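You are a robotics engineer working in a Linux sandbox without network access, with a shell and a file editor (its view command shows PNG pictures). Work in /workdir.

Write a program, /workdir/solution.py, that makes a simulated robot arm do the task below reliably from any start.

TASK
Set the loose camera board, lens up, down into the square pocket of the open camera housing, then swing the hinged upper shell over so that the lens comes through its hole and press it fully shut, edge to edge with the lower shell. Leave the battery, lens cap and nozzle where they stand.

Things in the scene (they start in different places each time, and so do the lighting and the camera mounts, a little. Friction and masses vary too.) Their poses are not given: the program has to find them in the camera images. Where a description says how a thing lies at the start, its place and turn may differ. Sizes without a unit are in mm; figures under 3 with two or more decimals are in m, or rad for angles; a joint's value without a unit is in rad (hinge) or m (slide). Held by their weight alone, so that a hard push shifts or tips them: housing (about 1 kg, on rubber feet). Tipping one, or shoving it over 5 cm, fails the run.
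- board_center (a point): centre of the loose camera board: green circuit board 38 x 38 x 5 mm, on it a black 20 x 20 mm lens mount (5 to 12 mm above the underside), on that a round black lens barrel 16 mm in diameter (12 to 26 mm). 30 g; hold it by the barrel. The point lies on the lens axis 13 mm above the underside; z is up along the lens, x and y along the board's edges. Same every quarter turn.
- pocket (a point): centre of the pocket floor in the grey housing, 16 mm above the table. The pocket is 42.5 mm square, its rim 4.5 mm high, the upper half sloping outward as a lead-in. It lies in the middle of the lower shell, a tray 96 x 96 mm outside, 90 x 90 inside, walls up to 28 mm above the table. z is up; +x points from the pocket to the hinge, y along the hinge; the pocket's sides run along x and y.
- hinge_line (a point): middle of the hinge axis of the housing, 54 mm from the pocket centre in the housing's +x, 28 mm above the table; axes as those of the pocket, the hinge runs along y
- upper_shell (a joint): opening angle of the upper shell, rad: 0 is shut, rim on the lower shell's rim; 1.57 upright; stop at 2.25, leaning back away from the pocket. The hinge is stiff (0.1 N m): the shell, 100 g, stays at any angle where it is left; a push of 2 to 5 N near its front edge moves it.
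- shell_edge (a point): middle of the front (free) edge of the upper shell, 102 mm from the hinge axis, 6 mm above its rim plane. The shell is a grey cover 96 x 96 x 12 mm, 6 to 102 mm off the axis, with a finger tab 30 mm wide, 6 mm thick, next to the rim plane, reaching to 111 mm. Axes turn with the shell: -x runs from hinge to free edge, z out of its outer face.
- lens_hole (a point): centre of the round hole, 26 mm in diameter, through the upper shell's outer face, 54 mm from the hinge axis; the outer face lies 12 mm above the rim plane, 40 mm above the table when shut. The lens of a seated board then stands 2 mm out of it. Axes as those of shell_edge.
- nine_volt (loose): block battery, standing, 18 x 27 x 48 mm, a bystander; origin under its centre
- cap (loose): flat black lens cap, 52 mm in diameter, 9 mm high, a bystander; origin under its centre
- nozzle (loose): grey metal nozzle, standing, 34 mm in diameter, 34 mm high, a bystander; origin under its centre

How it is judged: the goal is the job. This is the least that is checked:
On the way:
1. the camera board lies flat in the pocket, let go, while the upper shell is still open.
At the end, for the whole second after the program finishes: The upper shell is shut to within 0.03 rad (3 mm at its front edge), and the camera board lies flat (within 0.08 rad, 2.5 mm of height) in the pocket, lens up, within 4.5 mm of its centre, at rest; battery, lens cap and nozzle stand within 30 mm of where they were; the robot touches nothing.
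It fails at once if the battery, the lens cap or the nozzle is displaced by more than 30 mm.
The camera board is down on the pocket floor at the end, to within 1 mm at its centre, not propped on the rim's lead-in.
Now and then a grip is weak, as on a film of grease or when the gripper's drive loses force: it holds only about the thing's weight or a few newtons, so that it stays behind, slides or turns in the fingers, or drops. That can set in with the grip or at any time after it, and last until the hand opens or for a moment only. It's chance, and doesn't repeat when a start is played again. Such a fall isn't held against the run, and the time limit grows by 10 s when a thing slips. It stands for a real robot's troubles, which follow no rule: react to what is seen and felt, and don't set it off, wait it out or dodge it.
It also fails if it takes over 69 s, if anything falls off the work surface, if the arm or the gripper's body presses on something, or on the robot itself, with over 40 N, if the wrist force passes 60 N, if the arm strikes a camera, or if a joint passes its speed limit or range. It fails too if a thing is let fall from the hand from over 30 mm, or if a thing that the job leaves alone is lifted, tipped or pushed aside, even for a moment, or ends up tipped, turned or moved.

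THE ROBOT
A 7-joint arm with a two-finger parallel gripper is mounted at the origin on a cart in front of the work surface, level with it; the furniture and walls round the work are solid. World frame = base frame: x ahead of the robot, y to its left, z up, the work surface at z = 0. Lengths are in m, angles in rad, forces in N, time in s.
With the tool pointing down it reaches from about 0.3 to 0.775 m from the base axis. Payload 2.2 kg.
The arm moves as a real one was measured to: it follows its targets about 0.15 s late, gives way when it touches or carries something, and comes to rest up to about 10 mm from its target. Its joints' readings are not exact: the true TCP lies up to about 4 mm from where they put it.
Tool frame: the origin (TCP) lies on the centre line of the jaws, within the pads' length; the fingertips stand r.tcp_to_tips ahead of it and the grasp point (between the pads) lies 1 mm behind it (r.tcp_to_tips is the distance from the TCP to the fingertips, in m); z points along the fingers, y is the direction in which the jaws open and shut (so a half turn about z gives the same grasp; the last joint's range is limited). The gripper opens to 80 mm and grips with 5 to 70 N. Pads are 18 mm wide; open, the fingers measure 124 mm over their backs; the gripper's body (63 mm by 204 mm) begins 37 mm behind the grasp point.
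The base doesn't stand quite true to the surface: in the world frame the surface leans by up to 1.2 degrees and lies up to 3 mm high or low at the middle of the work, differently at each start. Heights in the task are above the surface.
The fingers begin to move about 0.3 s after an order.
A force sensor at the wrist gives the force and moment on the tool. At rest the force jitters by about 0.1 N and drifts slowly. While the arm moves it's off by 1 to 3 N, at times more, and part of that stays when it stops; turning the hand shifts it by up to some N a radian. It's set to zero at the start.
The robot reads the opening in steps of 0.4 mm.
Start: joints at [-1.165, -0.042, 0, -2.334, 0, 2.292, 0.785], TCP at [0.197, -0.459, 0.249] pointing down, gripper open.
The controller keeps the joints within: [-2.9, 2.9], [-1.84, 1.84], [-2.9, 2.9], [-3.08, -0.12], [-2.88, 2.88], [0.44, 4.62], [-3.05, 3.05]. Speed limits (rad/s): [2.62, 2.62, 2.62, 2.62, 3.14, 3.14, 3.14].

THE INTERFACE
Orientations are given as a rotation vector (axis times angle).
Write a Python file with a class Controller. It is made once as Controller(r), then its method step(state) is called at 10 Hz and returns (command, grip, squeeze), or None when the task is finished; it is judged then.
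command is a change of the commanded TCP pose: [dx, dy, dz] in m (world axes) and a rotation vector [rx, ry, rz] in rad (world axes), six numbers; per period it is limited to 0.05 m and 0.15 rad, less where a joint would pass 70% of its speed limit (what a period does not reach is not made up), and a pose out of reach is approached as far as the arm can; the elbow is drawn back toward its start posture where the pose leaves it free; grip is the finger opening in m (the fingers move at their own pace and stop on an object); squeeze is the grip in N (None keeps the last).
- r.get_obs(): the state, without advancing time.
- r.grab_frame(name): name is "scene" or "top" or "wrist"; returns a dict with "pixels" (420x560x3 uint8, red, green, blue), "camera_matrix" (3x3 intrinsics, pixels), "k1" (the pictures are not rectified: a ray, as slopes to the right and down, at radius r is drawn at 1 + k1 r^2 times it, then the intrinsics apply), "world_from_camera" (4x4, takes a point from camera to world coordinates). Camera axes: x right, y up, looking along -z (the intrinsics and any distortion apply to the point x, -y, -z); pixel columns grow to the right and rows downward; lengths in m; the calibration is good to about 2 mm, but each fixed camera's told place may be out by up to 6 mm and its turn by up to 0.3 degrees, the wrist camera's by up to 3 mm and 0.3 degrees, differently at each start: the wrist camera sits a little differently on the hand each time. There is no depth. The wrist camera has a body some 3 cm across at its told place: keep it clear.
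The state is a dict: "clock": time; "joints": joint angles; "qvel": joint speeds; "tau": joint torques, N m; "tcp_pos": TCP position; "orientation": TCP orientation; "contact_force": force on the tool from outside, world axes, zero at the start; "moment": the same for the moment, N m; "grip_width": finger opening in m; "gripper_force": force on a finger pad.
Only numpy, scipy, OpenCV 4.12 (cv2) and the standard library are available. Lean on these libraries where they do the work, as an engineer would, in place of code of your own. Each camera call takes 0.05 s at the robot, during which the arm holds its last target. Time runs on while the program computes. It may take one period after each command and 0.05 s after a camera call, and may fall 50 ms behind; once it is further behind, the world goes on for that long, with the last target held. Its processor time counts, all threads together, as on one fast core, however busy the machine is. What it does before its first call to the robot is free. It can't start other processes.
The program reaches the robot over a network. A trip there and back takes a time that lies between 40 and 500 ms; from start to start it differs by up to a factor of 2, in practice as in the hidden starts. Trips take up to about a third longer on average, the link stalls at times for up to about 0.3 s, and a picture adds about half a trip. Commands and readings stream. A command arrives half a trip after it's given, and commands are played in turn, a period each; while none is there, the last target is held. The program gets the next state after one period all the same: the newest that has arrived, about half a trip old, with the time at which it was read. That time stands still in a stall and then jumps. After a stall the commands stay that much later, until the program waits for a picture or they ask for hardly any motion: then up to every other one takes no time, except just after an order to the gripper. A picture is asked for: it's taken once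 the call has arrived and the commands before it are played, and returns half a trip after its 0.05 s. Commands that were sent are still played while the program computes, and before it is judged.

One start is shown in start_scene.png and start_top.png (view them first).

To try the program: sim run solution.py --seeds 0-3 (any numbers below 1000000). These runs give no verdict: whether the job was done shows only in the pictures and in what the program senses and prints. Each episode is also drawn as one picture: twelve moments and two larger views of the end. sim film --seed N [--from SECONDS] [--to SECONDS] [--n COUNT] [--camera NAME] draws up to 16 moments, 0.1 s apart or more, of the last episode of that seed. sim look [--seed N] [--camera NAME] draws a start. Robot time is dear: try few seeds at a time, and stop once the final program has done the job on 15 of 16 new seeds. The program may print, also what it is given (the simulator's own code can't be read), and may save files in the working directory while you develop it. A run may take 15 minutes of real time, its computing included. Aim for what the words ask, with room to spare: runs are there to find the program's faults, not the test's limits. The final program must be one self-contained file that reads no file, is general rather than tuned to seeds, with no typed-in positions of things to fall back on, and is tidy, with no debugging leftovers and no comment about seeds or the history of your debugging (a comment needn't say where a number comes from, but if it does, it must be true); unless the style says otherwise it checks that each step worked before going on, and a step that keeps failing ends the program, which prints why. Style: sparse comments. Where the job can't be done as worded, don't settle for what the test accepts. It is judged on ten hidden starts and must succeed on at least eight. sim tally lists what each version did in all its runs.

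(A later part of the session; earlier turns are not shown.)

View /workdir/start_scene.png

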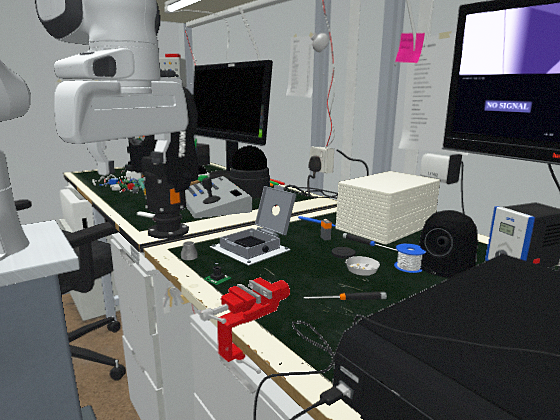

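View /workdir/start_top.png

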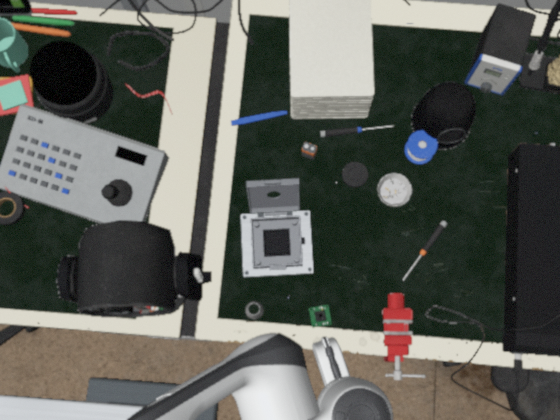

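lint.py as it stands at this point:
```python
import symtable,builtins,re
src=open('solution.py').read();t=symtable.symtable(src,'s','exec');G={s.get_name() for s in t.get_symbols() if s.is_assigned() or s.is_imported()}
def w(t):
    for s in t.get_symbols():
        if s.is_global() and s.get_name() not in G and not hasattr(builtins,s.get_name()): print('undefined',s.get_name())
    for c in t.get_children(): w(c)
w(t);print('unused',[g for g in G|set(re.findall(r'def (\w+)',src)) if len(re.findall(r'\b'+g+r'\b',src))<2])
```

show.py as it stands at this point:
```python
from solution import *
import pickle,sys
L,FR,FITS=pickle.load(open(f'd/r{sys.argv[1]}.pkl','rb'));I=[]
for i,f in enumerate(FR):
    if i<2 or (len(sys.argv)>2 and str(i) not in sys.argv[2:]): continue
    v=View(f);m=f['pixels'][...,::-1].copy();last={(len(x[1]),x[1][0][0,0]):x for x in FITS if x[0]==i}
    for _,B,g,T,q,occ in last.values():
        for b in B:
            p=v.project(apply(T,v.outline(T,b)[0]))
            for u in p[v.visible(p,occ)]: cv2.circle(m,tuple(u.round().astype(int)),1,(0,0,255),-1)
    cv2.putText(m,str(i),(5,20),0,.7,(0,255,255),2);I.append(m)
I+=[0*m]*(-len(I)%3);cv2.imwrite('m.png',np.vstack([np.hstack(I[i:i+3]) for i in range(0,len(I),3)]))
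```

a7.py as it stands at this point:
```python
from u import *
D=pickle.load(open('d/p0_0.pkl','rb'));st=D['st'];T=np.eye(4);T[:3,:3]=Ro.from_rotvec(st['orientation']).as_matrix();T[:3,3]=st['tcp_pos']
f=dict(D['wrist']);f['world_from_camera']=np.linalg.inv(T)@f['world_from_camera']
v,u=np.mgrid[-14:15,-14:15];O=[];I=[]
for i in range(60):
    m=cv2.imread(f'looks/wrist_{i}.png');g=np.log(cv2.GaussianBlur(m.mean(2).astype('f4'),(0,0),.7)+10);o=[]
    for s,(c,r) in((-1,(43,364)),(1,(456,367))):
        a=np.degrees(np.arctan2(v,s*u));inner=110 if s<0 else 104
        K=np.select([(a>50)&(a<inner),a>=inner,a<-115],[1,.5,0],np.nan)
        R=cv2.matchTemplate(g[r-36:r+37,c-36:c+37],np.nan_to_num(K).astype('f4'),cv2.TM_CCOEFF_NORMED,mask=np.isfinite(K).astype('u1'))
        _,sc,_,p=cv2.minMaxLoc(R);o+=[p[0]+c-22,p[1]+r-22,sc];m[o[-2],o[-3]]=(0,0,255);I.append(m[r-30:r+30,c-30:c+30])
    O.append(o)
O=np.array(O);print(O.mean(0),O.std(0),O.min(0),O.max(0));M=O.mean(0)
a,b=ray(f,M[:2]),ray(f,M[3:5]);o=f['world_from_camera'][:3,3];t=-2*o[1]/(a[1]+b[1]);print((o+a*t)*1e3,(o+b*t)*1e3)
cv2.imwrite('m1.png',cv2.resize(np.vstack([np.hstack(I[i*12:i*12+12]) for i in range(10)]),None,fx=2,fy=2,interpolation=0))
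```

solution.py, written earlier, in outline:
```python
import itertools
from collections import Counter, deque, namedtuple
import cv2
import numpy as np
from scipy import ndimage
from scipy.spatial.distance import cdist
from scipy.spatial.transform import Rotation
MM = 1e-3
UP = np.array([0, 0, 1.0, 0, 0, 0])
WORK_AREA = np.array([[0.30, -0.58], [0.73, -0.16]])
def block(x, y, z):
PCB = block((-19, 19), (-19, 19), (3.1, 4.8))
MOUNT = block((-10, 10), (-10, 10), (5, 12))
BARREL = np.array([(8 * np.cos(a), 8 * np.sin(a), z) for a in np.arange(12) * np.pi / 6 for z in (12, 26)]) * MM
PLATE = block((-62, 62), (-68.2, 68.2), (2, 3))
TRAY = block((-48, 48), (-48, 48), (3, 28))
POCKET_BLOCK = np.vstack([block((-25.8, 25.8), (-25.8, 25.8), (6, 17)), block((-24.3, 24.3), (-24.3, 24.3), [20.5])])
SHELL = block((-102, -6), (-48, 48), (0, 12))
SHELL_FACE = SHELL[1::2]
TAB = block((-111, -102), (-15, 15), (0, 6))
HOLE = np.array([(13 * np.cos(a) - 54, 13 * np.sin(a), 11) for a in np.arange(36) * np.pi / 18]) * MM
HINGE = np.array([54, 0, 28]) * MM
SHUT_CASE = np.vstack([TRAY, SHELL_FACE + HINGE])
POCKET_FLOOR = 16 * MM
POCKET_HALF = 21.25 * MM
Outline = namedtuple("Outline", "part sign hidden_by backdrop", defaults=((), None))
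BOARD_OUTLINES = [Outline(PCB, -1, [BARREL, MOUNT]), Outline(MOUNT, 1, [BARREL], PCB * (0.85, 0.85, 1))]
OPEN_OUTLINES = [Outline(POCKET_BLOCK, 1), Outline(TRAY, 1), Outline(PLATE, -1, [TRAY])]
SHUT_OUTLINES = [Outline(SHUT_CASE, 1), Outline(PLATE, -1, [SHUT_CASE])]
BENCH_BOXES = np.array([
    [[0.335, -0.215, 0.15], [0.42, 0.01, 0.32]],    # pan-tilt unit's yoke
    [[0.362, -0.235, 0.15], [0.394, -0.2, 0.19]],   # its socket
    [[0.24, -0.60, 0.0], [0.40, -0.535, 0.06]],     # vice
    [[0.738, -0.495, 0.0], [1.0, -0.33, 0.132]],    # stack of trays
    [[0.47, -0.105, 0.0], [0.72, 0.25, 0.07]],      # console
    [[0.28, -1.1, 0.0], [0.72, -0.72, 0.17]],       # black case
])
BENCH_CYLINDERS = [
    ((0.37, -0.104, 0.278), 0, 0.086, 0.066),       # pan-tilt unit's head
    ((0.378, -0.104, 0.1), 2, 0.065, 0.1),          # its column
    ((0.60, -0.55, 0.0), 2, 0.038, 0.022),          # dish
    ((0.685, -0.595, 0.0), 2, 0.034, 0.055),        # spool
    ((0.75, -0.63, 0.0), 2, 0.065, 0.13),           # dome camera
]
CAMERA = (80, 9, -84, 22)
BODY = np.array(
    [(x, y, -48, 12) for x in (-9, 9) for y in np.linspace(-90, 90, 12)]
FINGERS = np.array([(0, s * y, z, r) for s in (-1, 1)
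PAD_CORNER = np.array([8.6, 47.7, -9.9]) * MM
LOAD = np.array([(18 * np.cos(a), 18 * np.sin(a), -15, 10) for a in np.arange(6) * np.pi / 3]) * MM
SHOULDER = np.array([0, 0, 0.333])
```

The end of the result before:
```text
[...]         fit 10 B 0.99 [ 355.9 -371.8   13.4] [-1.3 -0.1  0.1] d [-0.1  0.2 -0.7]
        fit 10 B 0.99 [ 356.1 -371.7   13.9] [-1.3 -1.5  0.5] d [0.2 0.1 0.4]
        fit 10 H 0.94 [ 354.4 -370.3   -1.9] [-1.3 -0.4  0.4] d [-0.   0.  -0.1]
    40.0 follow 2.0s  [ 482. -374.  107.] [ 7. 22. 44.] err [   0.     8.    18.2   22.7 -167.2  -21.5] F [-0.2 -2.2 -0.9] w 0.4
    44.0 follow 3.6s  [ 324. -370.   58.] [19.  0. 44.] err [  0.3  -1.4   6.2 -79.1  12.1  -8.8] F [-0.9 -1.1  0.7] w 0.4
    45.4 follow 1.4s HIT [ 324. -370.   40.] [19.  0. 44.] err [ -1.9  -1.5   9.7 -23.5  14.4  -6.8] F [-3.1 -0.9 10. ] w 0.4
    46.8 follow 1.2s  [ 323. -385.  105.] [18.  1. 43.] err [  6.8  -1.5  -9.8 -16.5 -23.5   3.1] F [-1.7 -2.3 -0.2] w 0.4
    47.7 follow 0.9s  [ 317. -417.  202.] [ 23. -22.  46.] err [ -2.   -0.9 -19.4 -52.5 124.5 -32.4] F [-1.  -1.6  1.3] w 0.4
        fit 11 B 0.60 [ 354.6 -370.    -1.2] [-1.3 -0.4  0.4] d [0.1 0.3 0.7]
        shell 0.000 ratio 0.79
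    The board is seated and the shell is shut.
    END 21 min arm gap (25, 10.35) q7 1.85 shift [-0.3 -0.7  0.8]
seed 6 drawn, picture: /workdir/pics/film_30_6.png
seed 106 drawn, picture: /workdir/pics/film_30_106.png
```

```bash
cd /workdir; python3 lint.py; grep -n "def grip" -A8 solution.py; python3 - <<'E'
from solution import *
import pickle
I=[]
for n in (22,21,20,19,14):
    L,FR,FITS=pickle.load(open(f'd/r{n}.pkl','rb'));v=View(FR[-1]);h=FITS[-1][2]
    print(n,np.round([shell_support(v,h,a) for a in np.arange(-.03,.16,.015)],2))
    I.append(FR[-1]['pixels'][...,::-1])
cv2.imwrite('m.png',cv2.resize(np.hstack([i[40:360,120:440] for i in I[:2]]),None,fx=2.4,fy=2.4,interpolation=cv2.INTER_CUBIC))
E
```

View /workdir/m.png

```text
unused ['Controller']
877:    def grip(self):
878-        yield from self.set_jaws(0.0)
879-        if self.state["gripper_force"] < SQUEEZE / 2:
880-            print("Trying again: the grip feels weak")
881-            yield from self.set_jaws(JAW_OPENING)
882-            yield from self.set_jaws(0.0)
883-
884-    # The job
885-
22 [0.56 0.58 0.59 0.59 0.58 0.6  0.6  0.6  0.58 0.54 0.5  0.44 0.39]
21 [0.53 0.53 0.53 0.53 0.52 0.5  0.47 0.45 0.42 0.39 0.37 0.35 0.32]
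20 [0.47 0.47 0.47 0.47 0.47 0.46 0.45 0.43 0.41 0.39 0.37 0.35 0.32]
19 [0.48 0.49 0.49 0.49 0.49 0.48 0.47 0.45 0.43 0.41 0.39 0.37 0.35]
14 [0.56 0.56 0.56 0.56 0.56 0.56 0.54 0.53 0.51 0.48 0.45 0.42 0.4 ]
```

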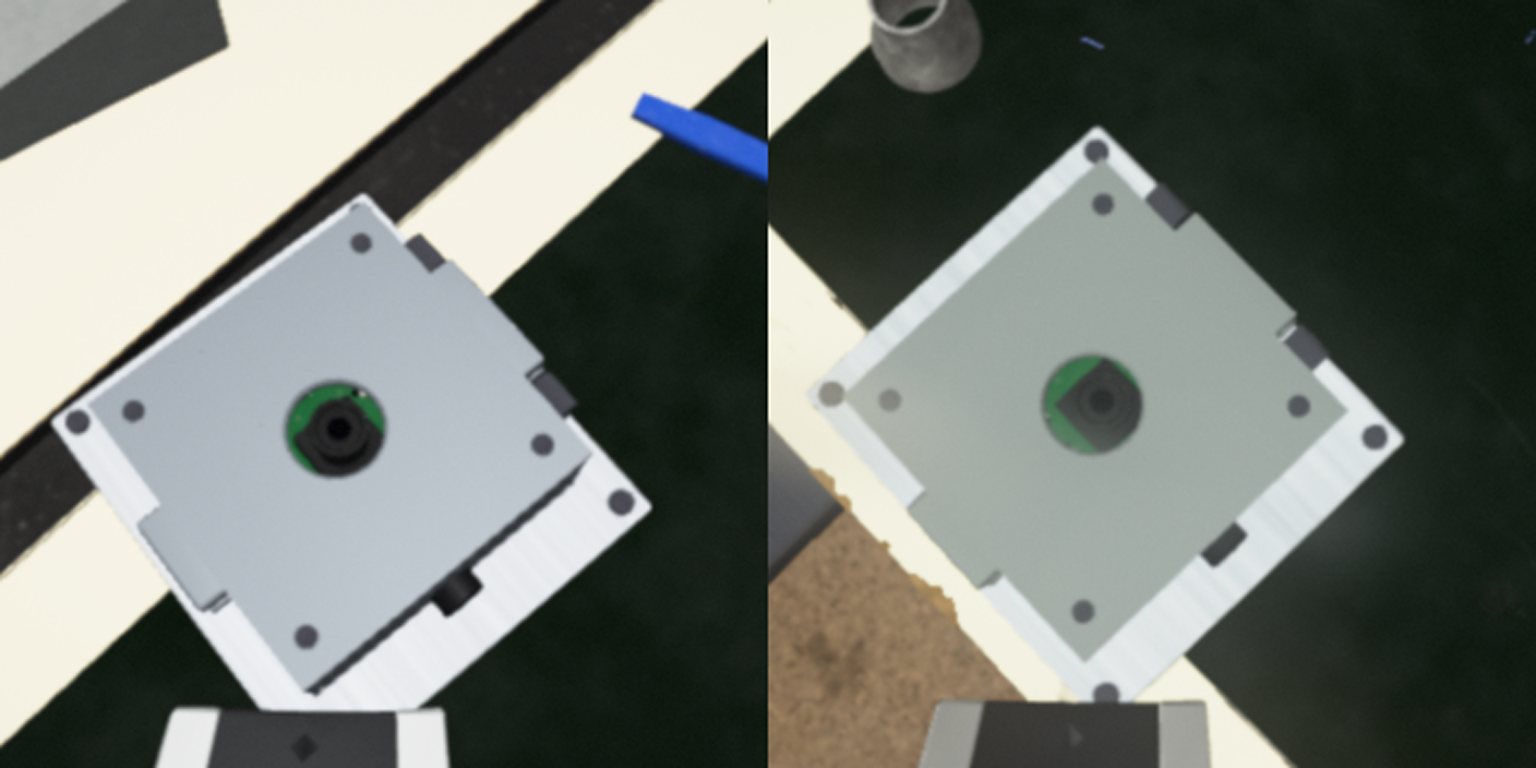

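```bash
cd /workdir; python3 - <<'E'
from solution import *
import pickle
for n in (5,6,7,8,9,10,11,12,13,14,16,18,19,20,21,22):
    L,FR,FITS=pickle.load(open(f'd/r{n}.pkl','rb'));h=FITS[-2][2]
    st,t,_=max(L[-70:],key=lambda l:l[0]['contact_force'][2]);S=np.linalg.inv(shell_pose(h,0))
    print(n,'dz %.1f mm'%(1e3*(apply(S,st['tcp_pos'])-apply(S,pushing_hand(h,0,0,t[3:])[:3]))[2]),'Fz %.1f'%st['contact_force'][2])
E
sim film --seed 6 --from 50 --to 50.7 --n 1 --camera scene
```

```text
5 dz 1.9 mm Fz 12.4
6 dz 0.8 mm Fz 13.2
7 dz 0.4 mm Fz 13.3
8 dz -0.3 mm Fz 15.1
9 dz 0.2 mm Fz 11.2
10 dz -1.0 mm Fz 14.1
11 dz 0.2 mm Fz 15.8
12 dz 0.3 mm Fz 13.0
13 dz -1.0 mm Fz 15.6
14 dz 0.7 mm Fz 15.1
16 dz 1.9 mm Fz 16.1
18 dz 0.9 mm Fz 13.0
19 dz 0.5 mm Fz 13.2
20 dz 1.5 mm Fz 12.4
21 dz -0.3 mm Fz 13.9
22 dz 1.3 mm Fz 14.7
picture: /workdir/pics/part_4_6.png
```

View /workdir/pics/part_4_6.png

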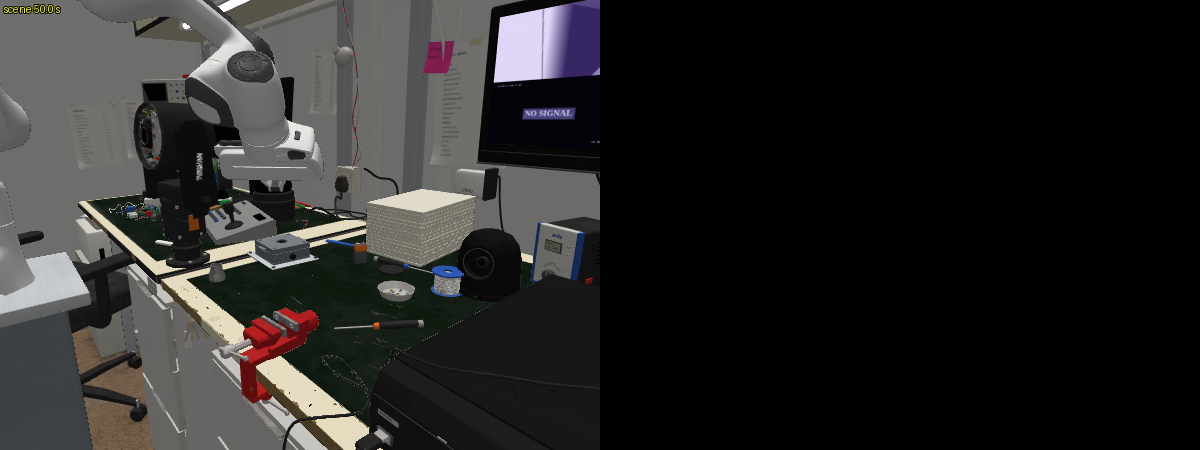

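```bash
cd /workdir; sim run solution.py --seeds 200-203 | tee v1.txt | cut -c1-200
```

```text
seed 200: stopped at 69.00 s: out of time (69.0 s, 1.07 s of it while the program computed)
  peaks (forces smoothed over 0.04 s; joint_speed as a share of its limit): {'wrist_N': 10.0, 'joint_speed': 0.52}
  printed:
    Trying again: the board does not lie flat in the pocket
    Trying again: the board does not lie flat in the pocket
seed 201: ran (40.28 s, 0.88 s of it while the program computed)
  peaks (forces smoothed over 0.04 s; joint_speed as a share of its limit): {'wrist_N': 12.44, 'joint_speed': 0.46}
  printed:
    Trying again: the grip feels weak
    The board is seated and the shell is shut.
seed 202: ran (35.44 s, 0.96 s of it while the program computed)
  peaks (forces smoothed over 0.04 s; joint_speed as a share of its limit): {'wrist_N': 14.67, 'joint_speed': 0.45}
  printed:
    The board is seated and the shell is shut.
seed 203: ran (35.8 s, 1.12 s of it while the program computed)
  peaks (forces smoothed over 0.04 s; joint_speed as a share of its limit): {'wrist_N': 16.87, 'joint_speed': 0.49}
  printed:
    The board is seated and the shell is shut.
seed 200 drawn, picture: /workdir/pics/film_34_200.png
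seed 201 drawn, picture: /workdir/pics/film_34_201.png
seed 202 drawn, picture: /workdir/pics/film_34_202.png
seed 203 drawn, picture: /workdir/pics/film_34_203.png
4 run
```

```bash
cd /workdir; cat solution.py dbg_tail.py > dev.py; sim run dev.py --seeds 200 > o.txt; cut -c1-150 o.txt | head -90; python3 show.py 23 2 3 4 5 6 7 8 9 10
```

View /workdir/m.png

```text
seed 200: stopped at 69.00 s: out of time (69.0 s, 1.56 s of it while the program computed)
  peaks (forces smoothed over 0.04 s; joint_speed as a share of its limit): {'wrist_N': 9.98, 'joint_speed': 0.51}
  printed:
    1.1 follow 1.1s  [ 102. -488.  248.] [  0.   0. -78.] err [16.7  4.6 -1.   2.9 -2.8 34.1] F [-0.4 -1.1 -0.2] w 80.1
        fit 1 H 0.84 [ 559.9 -228.5   -0. ] [-13.  -0.   0.] d [-0.1 -0.5 -0. ]
        shell 1.886 ratio 0.86
    4.5 follow 3.4s  [ 520. -308.  190.] [ 34. -22.  57.] err [ -23.9   -3.2    4.1  -51.6   38.1 -145. ] F [ 0.2  1.6 -0.7] w 35.9
        fit 2 H 0.64 [ 561.1 -224.9    1.4] [-12.4  -0.1  -0.1] d [1.3 3.6 1.4]
        fit 2 H 0.65 [ 561.1 -224.9    1.4] [-12.4  -0.1  -0.1] d [-0.   0.  -0.1]
        shell 1.898 ratio 0.66
    6.8 follow 2.0s  [ 533. -446.   69.] [ 45. -21.  65.] err [ -6.4  17.2  15.2 -63.5 -17.1 -53.8] F [-0.7 -0.2  0.6] w 35.9
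    7.2 settle 0.4s  [ 533. -446.   69.] [ 45. -21.  65.] err [ -0.2   1.1  -0.2 -21.2 -10.9 -17.5] F [0.1 0.1 0.5] w 35.9
        fit 3 B 0.97 [ 546.4 -414.7    2.6] [ 3.3 -0.1 -0.1] d [ 0.4 -0.7  1.2]
        fit 3 B 0.97 [ 546.5 -414.9    3. ] [ 3.2 -1.2 -1.7] d [ 0.1 -0.2  0.4]
    8.7 follow 1.5s  [ 546. -415.   41.] [ 46. -19.  68.] err [ -4.2  -4.3   8.7  14.4   5.2 -11.3] F [1.3 1.  0.6] w 35.9
    9.8 settle 1.1s  [ 546. -415.   41.] [ 46. -19.  68.] err [-1.3  0.8  1.6  8.4  7.4 -9.1] F [0.2 0.4 0.5] w 35.9
        fit 4 B 1.00 [ 546.4 -414.8    2. ] [ 3.1 -0.3 -0. ] d [-0.  -0.  -0.6]
        fit 4 B 1.00 [ 546.6 -414.7    2.1] [ 3.2 -1.1  0.6] d [0.2 0.  0.1]
    11.1 follow 1.3s  [ 546. -415.   28.] [ 46. -19.  68.] err [-1.7  1.8  1.7  6.9  8.5 -9. ] F [0.3 1.1 0.2] w 35.9
    11.3 settle 0.2s  [ 546. -415.   28.] [ 46. -19.  68.] err [-0.9  1.   0.5  6.1  6.4 -8.9] F [0.2 0.9 0.3] w 35.9
    12.3 set_jaws 1.0s  [ 546. -415.   28.] [ 46. -19.  68.] err [-0.   0.3  0.6  4.1  6.1 -6.3] F [0.2 1.  0.6] w 15.1
    13.5 follow 1.2s  [ 534. -447.   69.] [ 46. -19.  68.] err [  7.7  -0.8  -9.4 -20.3 -19.3   5.2] F [-0.1  0.1  0.8] w 15.1
    14.8 follow 1.4s  [ 540. -252.   85.] [ 40. -30.  53.] err [  6.8 -25.7  -9.9  35.8  17.9  58. ] F [0.1 0.6 0.3] w 15.1
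    15.9 settle 1.1s  [ 540. -252.   85.] [ 40. -30.  53.] err [ 3.2 -0.9 -3.9 22.1  7.2 22. ] F [ 0.8  0.6 -0.3] w 15.1
        fit 5 B 1.00 [ 541.9 -252.9   55.9] [-11.   -0.5   0.6] d [-0.1 -0.1  0.1]
        fit 5 H 0.53 [ 560.1 -225.2   -2.4] [-12.4  -0.2  -0.1] d [-1.  -0.3 -3.8]
    17.4 follow 1.5s  [ 560. -225.   52.] [ 39. -31.  52.] err [-11.   -1.8  10.7   2.2  20.6  -2.9] F [-0.1  0.3  0.2] w 15.1
    18.8 settle 1.4s  [ 560. -225.   52.] [ 39. -31.  52.] err [-2.4  0.1  1.2  0.6  7.7 -8.1] F [ 0.1  0.6 -0.1] w 15.1
        fit 6 B 1.00 [ 558.3 -225.1   26.2] [-12.6   0.4   0.1] d [-0.  -0.   0.1]
        fit 6 H 0.56 [ 561.4 -224.5   -6. ] [-12.5  -0.3  -0.1] d [ 1.3  0.7 -3.5]
    20.0 follow 1.2s  [ 562. -224.   44.] [ 39. -31.  52.] err [-0.7  0.1  1.7  1.   7.8 -7.8] F [ 0.6  0.9 -0.2] w 15.1
    20.2 settle 0.2s  [ 562. -224.   44.] [ 39. -31.  52.] err [ 0.2 -0.1  0.4  1.3  6.4 -8.1] F [0.7 0.4 0.3] w 15.1
    21.0 follow 0.8s HIT [ 562. -224.   40.] [ 39. -31.  52.] err [ 0.6 -0.2  4.3  1.6  4.6 -8.5] F [-0.7  0.5  5.4] w 15.1
    22.0 follow 0.8s  [ 562. -224.   49.] [ 39. -31.  52.] err [ 1.4 -0.7 -4.5  1.1  1.8 -8.1] F [0.4 0.9 0.5] w 15.1
    23.8 settle 1.8s  [ 562. -224.   49.] [ 39. -31.  52.] err [ 2.1 -1.6 -2.7 -1.3 -0.4 -8.2] F [-0.5  0.6 -0.5] w 15.1
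        fit 7 B 1.00 [ 564.3 -226.4   21.2] [-12.9  -0.2  -0.1] d [-0.  -0.   0.1]
        fit 7 H 0.58 [ 561.4 -224.1   -6.4] [-12.4  -0.3  -0.1] d [-0.1  0.4 -0.4]
    24.8 follow 1.0s  [ 561. -224.   43.] [ 39. -31.  52.] err [  1.    0.4   3.8  -1.7  -2.3 -12. ] F [0.8 0.5 0.2] w 15.1
    26.0 settle 1.2s  [ 561. -224.   43.] [ 39. -31.  52.] err [-0.7  0.7  2.4 -1.  -1.  -8. ] F [0.7 0.6 0.1] w 15.1
    27.2 follow 1.2s HIT [ 561. -224.   33.] [ 39. -31.  52.] err [-2.2  0.1 10.4 -1.4 -1.2 -7.8] F [ 1.3 -0.5  4.9] w 15.1
    28.5 set_jaws 1.1s  [ 561. -224.   33.] [ 39. -31.  52.] err [-3.3  2.2  5.4  1.4  2.1 -8.1] F [0.7 0.9 0.3] w 35.9
    29.6 follow 1.1s  [ 537. -249.   80.] [ 40. -31.  52.] err [ 16.5   6.4 -16.1 -31.4 -18.6   2.2] F [1.  1.6 0.5] w 35.9
        fit 8 B 0.99 [ 561.7 -225.3   17.5] [-15.7  -0.2  -0.1] d [-0.3 -1.3  7.9]
        fit 8 B 0.99 [ 561.7 -225.5   18. ] [-15.9  -0.8  -0.7] d [ 0.  -0.2  0.5]
        fit 8 H 0.48 [ 561.9 -224.8   -4.5] [-12.3  -0.3  -0.1] d [ 0.5 -0.7  2. ]
    Trying again: the board does not lie flat in the pocket
    30.7 set_jaws 0.9s  [ 537. -249.   80.] [ 40. -31.  52.] err [  6.5  -2.5  -4.4 -27.6 -21.1  -0.5] F [0.3 0.8 0.2] w 35.9
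        fit 9 B 0.98 [ 561.7 -225.4   17.6] [-15.9  -0.2  -0.1] d [-0.3 -1.4  6. ]
        fit 9 B 0.98 [ 561.7 -225.5   18. ] [-16.   -0.8  -0.9] d [ 0.  -0.2  0.5]
        fit 9 B 0.98 [ 561.8 -225.    15.9] [-15.6  -0.1   0.1] d [-4.2 -5.  20.4]
        fit 9 B 0.98 [ 561.8 -225.4   17.6] [-16.   -0.9  -0.4] d [ 0.  -0.4  1.7]
        fit 9 H 0.48 [ 561.9 -224.9   -4.3] [-12.3  -0.3  -0.1] d [-0.  -0.1  0.1]
    32.5 follow 1.8s  [ 538. -253.   82.] [ 42. -36.  49.] err [ -1.3   4.   -4.4  28.3  -4.5 116.4] F [1.  0.9 0.5] w 35.9
    32.8 settle 0.3s  [ 538. -253.   82.] [ 42. -36.  49.] err [ 0.5  1.  -0.6 21.5 -8.2 30.1] F [0.2 1.1 0.6] w 35.9
        fit 10 B 0.97 [ 561.9 -225.2   17.7] [-16.   -0.1  -0.1] d [-0.1  0.8  0.1]
        fit 10 B 0.98 [ 561.9 -225.4   17.9] [-16.   -0.6  -1. ] d [ 0.  -0.1  0.2]
        fit 10 H 0.50 [ 562.4 -224.2   -4.2] [-12.4  -0.3  -0.1] d [0.6 0.6 0.2]
    34.2 follow 1.4s  [ 562. -225.   56.] [ 42. -36.  49.] err [-9.2  0.3  7.4 10.8 15.7 19.3] F [1.4 1.5 0.4] w 35.9
    35.4 settle 1.2s  [ 562. -225.   56.] [ 42. -36.  49.] err [-1.9  0.3  1.2  9.3  6.2 10.8] F [0.7 0.5 0.6] w 35.9
        fit 11 B 1.00 [ 561.9 -225.4   17.3] [-16.1  -0.2  -0.1] d [-0.1 -0.1 -0.4]
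        fit 11 B 1.00 [ 562.  -225.4   17.4] [-16.   -1.4  -0.1] d [ 0.2 -0.1  0.1]
        fit 11 H 0.35 [ 563.2 -223.1   -6.3] [-12.5  -0.3  -0.2] d [ 0.8  1.2 -2.1]
    36.6 follow 1.2s  [ 562. -225.   44.] [ 41. -36.  49.] err [-0.2  0.3  3.6  8.4  5.7  0.3] F [0.2 1.2 0.4] w 35.9
    36.8 settle 0.2s  [ 562. -225.   44.] [ 41. -36.  49.] err [ 0.3  0.2  0.6  8.6  4.4 -3.8] F [ 1.   0.8 -0.2] w 35.9
    37.8 set_jaws 1.0s  [ 562. -225.   44.] [ 41. -36.  49.] err [ 0.9 -0.4  0.5  8.   3.  -4.3] F [0.8 0.8 0.4] w 15.1
    39.0 follow 1.2s  [ 538. -253.   81.] [ 41. -36.  49.] err [ 21.1   2.7 -19.  -27.7 -22.5 -11.8] F [1.2 0.1 0.1] w 15.1
    40.4 follow 1.4s  [ 539. -254.   76.] [ 44. -34.  53.] err [  11.5   -8.2   -3.8  -70.8 -159.5   45. ] F [0.1 0.8 0.8] w 15.1
    41.5 settle 1.2s  [ 539. -254.   76.] [ 44. -34.  53.] err [  4.   -1.5  -3.7  -9.8 -19.3  -9.6] F [0.6 0.6 0.3] w 15.1
        fit 12 B 1.00 [ 542.6 -255.7   46.4] [-12.4  -0.7  -0.3] d [-0.1  0.   0. ]
        fit 12 H 0.44 [ 564.  -224.7   -4.1] [-12.3  -0.4  -0.1] d [ 1.6 -0.5  0. ]
    43.0 follow 1.4s  [ 562. -224.   51.] [ 43. -34.  52.] err [-12.1  -0.7   9.3  19.8  41.2  25.3] F [1.  1.6 0.1] w 15.1
    44.5 settle 1.5s  [ 562. -224.   51.] [ 43. -34.  52.] err [-2.9  0.3  0.1  6.1 15.5 -7.5] F [ 0.5  1.  -0.4] w 15.1
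        fit 13 B 1.00 [ 559.9 -223.7   23.7] [-12.2   0.6   0.4] d [ 0. -0.  0.]
        fit 13 H 0.49 [ 562.9 -224.3   -6.1] [-12.3  -0.4  -0.1] d [ 0.4 -0.1 -2. ]
    45.6 follow 1.1s  [ 563. -224.   44.] [ 43. -34.  52.] err [-0.9  0.1  1.6  6.6  8.5 -7.7] F [ 0.3  0.9 -0.2] w 15.1
    45.8 settle 0.2s  [ 563. -224.   44.] [ 43. -34.  52.] err [ 0.1 -0.   0.5  7.2  6.1 -7.7] F [0.4 1.1 0.8] w 15.1
    46.6 follow 0.8s HIT [ 563. -224.   39.] [ 43. -34.  52.] err [ 0.7 -0.   4.5  7.8  5.2 -5.8] F [-0.7  0.9  6.1] w 15.1
    47.6 follow 0.8s  [ 563. -224.   49.] [ 43. -34.  52.] err [ 1.8  0.2 -4.2  7.3  3.6 -4.5] F [ 0.6  1.2 -0.1] w 15.1
    49.1 settle 1.5s  [ 563. -224.   49.] [ 43. -34.  52.] err [ 2.  -0.9 -2.9  7.5 -1.3 -6.7] F [-1.9  1.9 -0.3] w 15.1
        fit 14 B 1.00 [ 564.7 -225.    19.2] [-12.8  -0.3   0.5] d [-0. -0. -0.]
        fit 14 H 0.45 [ 562.9 -224.1   -6.2] [-12.3  -0.4  -0.1] d [-0.   0.2 -0. ]
    50.1 follow 1.0s  [ 563. -224.   44.] [ 44. -34.  53.] err [  2.4  -0.9   3.9   5.1  -9.1 -12.1] F [0.7 0.6 0.1] w 15.1
    50.7 settle 0.6s  [ 563. -224.   44.] [ 44. -34.  53.] err [  0.7   0.    2.7   6.8  -7.  -13.2] F [ 0.6  0.5 -0. ] w 15.1
    51.9 follow 1.2s HIT [ 563. -224.   34.] [ 44. -34.  53.] err [-1.8  1.2 10.1  8.5 -4.1 -5.6] F [1.1 0.4 4.1] w 15.1
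    53.2 set_jaws 1.1s  [ 563. -224.   34.] [ 44. -34.  53.] err [-3.1  1.5  6.   7.  -3.5 -7.1] F [0.8 0.6 0.8] w 35.9
    54.4 follow 1.2s  [ 537. -252.   77.] [ 44. -34.  52.] err [ 11.5   0.4  -8.1 -22.  -36.6 -10.9] F [0.8 0.1 0.1] w 35.9
        fit 15 B 0.98 [ 564.3 -225.2   17.2] [-12.5  -0.1  -0.1] d [-1.7 -3.2  7.3]
        fit 15 B 0.98 [ 564.3 -225.6   17.9] [-12.9  -1.6  -1.3] d [-0.  -0.3  0.7]
        fit 15 H 0.47 [ 562.3 -224.1   -4.2] [-12.4  -0.4  -0.2] d [-0.5  0.2  1.9]
    Trying again: the board does not lie flat in the pocket
```

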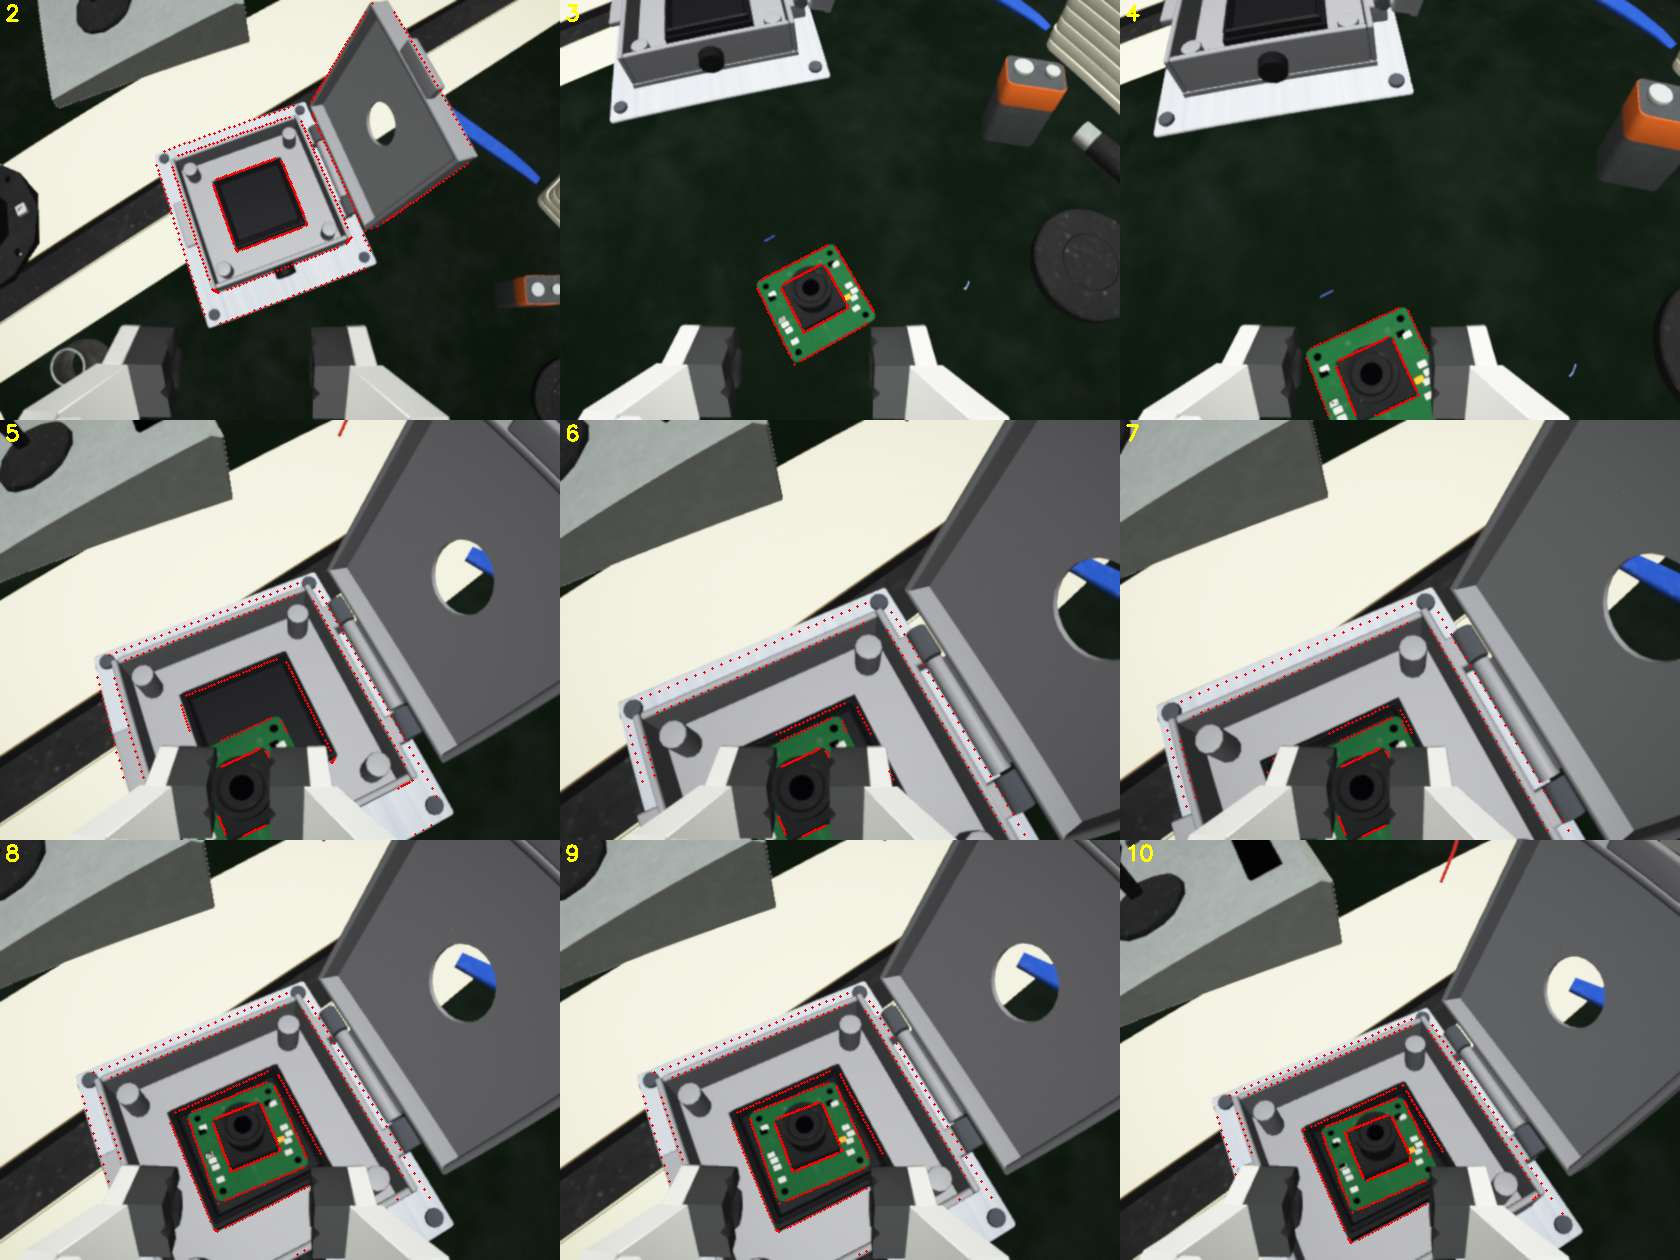

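```bash
cd /workdir; cat > a7.py <<'E'
from solution import *
import pickle,time
np.set_printoptions(precision=1,suppress=True,linewidth=220)
RIM=block((-45,45),(-45,45),[28]);FLOOR=block((-45,45),(-45,45),[6])
OLD=[Outline(POCKET_BLOCK, 1), Outline(TRAY, 1), Outline(PLATE, -1, [TRAY])]
NEW=OLD+[Outline(RIM,1,[FLOOR])]
sp=(0.003,0.003,0.002,0.004,0.004,0.02)
def A(v,g,o): return fit_outline(v,v.grey,OLD,g,sp,o,(12,8,5,3,3),5.)
def B(v,g,o): return fit_outline(v,v.grey,NEW,g,sp,o,(12,8,5,3,3),5.)
def C(v,g,o):
    g,_=fit_outline(v,v.grey,NEW,g,(.003,.003,1e-4,1e-4,1e-4,1e-3),o,(16,10,6),5.)
    return fit_outline(v,v.grey,NEW,g,sp,o,(4,3,3),5.)
def D(v,g,o):
    g,_=fit_outline(v,v.grey,[NEW[0],NEW[2],NEW[3]],g,(.003,.003,3e-4,1e-4,1e-4,2e-3),o,(16,10,6),12.)
    return fit_outline(v,v.grey,NEW,g,sp,o,(4,3,3),5.)
rng=np.random.default_rng(0);R={f:[] for f in (A,B,C,D)}
for n in range(1,24):
    L,FR,FITS=pickle.load(open(f'd/r{n}.pkl','rb'))
    H=[x for x in FITS if len(x[1])==3 and abs(x[1][1]).max()>.04]
    if len(H)<4: continue
    z0=H[2][3][2,3]
    for i,_,g,T,q,occ in H[2:]:
        v=View(FR[i]);ref=H[2][3] if n==23 else T
        ref=max((f(v,ref,occ) for f in (B,C,D)),key=lambda r:r[1])[0]
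        P=[pose(rng.uniform(-1,1,3)*(.004,.004,.002))@ref for _ in range(8)]
        s='%d %d '%(n,i)
        for f in R:
            r=[f(v,p,occ) for p in P];e=np.array([np.linalg.norm((x[0]-ref)[:3,3]) for x in r])*1e3;R[f]+=list(e)
            s+='| bad %d q %.2f dz %4.1f '%((e>1.5).sum(),np.median([x[1] for x in r]),1e3*(np.median([x[0][2,3] for x in r])-z0))
        if n==23 or s.count('bad 0')<4: print(s)
for f in R: print(f.__name__,len(R[f]),np.mean(np.array(R[f])>1.5),np.percentile(R[f],[50,90,99,100]))
E
OMP_NUM_THREADS=1 python3 a7.py
```

```text
1 6 | bad 4 q 0.78 dz  2.6 | bad 3 q 0.82 dz  3.2 | bad 0 q 0.83 dz  3.1 | bad 0 q 0.83 dz  3.2 
2 6 | bad 1 q 0.80 dz  1.3 | bad 0 q 0.82 dz  1.6 | bad 0 q 0.82 dz  1.6 | bad 0 q 0.82 dz  1.6 
6 5 | bad 1 q 0.84 dz  0.2 | bad 0 q 0.88 dz  0.5 | bad 0 q 0.88 dz  0.6 | bad 0 q 0.88 dz  0.5 
6 6 | bad 3 q 0.81 dz  0.0 | bad 1 q 0.86 dz  0.6 | bad 0 q 0.86 dz  0.7 | bad 0 q 0.86 dz  0.7 
7 7 | bad 3 q 0.87 dz -0.4 | bad 0 q 0.90 dz -0.1 | bad 0 q 0.90 dz -0.1 | bad 0 q 0.90 dz -0.1 
7 8 | bad 2 q 0.85 dz -0.5 | bad 0 q 0.89 dz -0.3 | bad 0 q 0.89 dz -0.3 | bad 0 q 0.89 dz -0.3 
16 9 | bad 3 q 0.83 dz -0.8 | bad 3 q 0.87 dz -0.6 | bad 0 q 0.87 dz -0.6 | bad 0 q 0.87 dz -0.6 
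19 9 | bad 1 q 0.94 dz  0.3 | bad 0 q 0.95 dz  0.5 | bad 0 q 0.95 dz  0.6 | bad 0 q 0.95 dz  0.6 
20 12 | bad 1 q 0.95 dz -1.1 | bad 0 q 0.96 dz -0.9 | bad 0 q 0.96 dz -0.9 | bad 0 q 0.96 dz -0.9 
22 7 | bad 5 q 0.68 dz -0.9 | bad 0 q 0.87 dz  0.4 | bad 0 q 0.87 dz  0.4 | bad 0 q 0.87 dz  0.4 
22 9 | bad 5 q 0.71 dz -1.4 | bad 0 q 0.86 dz  0.3 | bad 0 q 0.86 dz  0.2 | bad 0 q 0.86 dz  0.3 
23 2 | bad 0 q 0.65 dz  0.2 | bad 0 q 0.72 dz  0.8 | bad 0 q 0.72 dz  0.8 | bad 0 q 0.72 dz  0.8 
23 5 | bad 5 q 0.53 dz -2.2 | bad 0 q 0.82 dz  1.1 | bad 0 q 0.82 dz  1.1 | bad 0 q 0.82 dz  1.0 
23 6 | bad 8 q 0.59 dz -3.8 | bad 2 q 0.78 dz  0.4 | bad 0 q 0.78 dz  0.4 | bad 0 q 0.78 dz  0.4 
23 7 | bad 6 q 0.65 dz -2.9 | bad 3 q 0.77 dz  0.3 | bad 2 q 0.77 dz  0.3 | bad 0 q 0.77 dz  0.3 
23 8 | bad 2 q 0.76 dz  0.5 | bad 0 q 0.88 dz  0.7 | bad 0 q 0.87 dz  0.7 | bad 0 q 0.87 dz  0.7 
23 9 | bad 0 q 0.76 dz  0.5 | bad 0 q 0.83 dz  0.7 | bad 0 q 0.83 dz  0.7 | bad 0 q 0.83 dz  0.7 
23 10 | bad 0 q 0.83 dz  0.5 | bad 0 q 0.87 dz  0.8 | bad 0 q 0.87 dz  0.8 | bad 0 q 0.87 dz  0.8 
23 11 | bad 8 q 0.56 dz  0.6 | bad 1 q 0.77 dz  1.0 | bad 0 q 0.77 dz  1.0 | bad 0 q 0.77 dz  1.0 
23 12 | bad 0 q 0.74 dz  0.7 | bad 0 q 0.82 dz  0.9 | bad 0 q 0.81 dz  0.9 | bad 0 q 0.81 dz  0.9 
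23 13 | bad 8 q 0.53 dz -3.6 | bad 3 q 0.75 dz  0.3 | bad 1 q 0.75 dz  0.3 | bad 0 q 0.75 dz  0.3 
23 14 | bad 8 q 0.54 dz -3.4 | bad 6 q 0.55 dz -1.9 | bad 0 q 0.74 dz  0.5 | bad 0 q 0.74 dz  0.5 
23 15 | bad 0 q 0.83 dz  0.2 | bad 0 q 0.85 dz  0.5 | bad 0 q 0.85 dz  0.5 | bad 0 q 0.85 dz  0.5 
23 16 | bad 0 q 0.83 dz  0.2 | bad 0 q 0.87 dz  0.5 | bad 0 q 0.86 dz  0.5 | bad 0 q 0.86 dz  0.5 
23 17 | bad 0 q 0.76 dz  0.2 | bad 0 q 0.82 dz  0.6 | bad 0 q 0.82 dz  0.6 | bad 0 q 0.82 dz  0.6 
23 18 | bad 8 q 0.59 dz  1.1 | bad 2 q 0.77 dz  0.9 | bad 0 q 0.77 dz  1.0 | bad 0 q 0.77 dz  1.0 
23 19 | bad 0 q 0.79 dz  0.8 | bad 0 q 0.84 dz  1.0 | bad 0 q 0.84 dz  1.0 | bad 0 q 0.84 dz  1.0 
A 792 0.10353535353535354 [0.3 1.7 4.8 6.8]
B 792 0.030303030303030304 [0.1 0.2 3.5 5. ]
C 792 0.003787878787878788 [0.1 0.2 0.5 4.9]
D 792 0.0 [0.  0.2 0.4 0.6]
```

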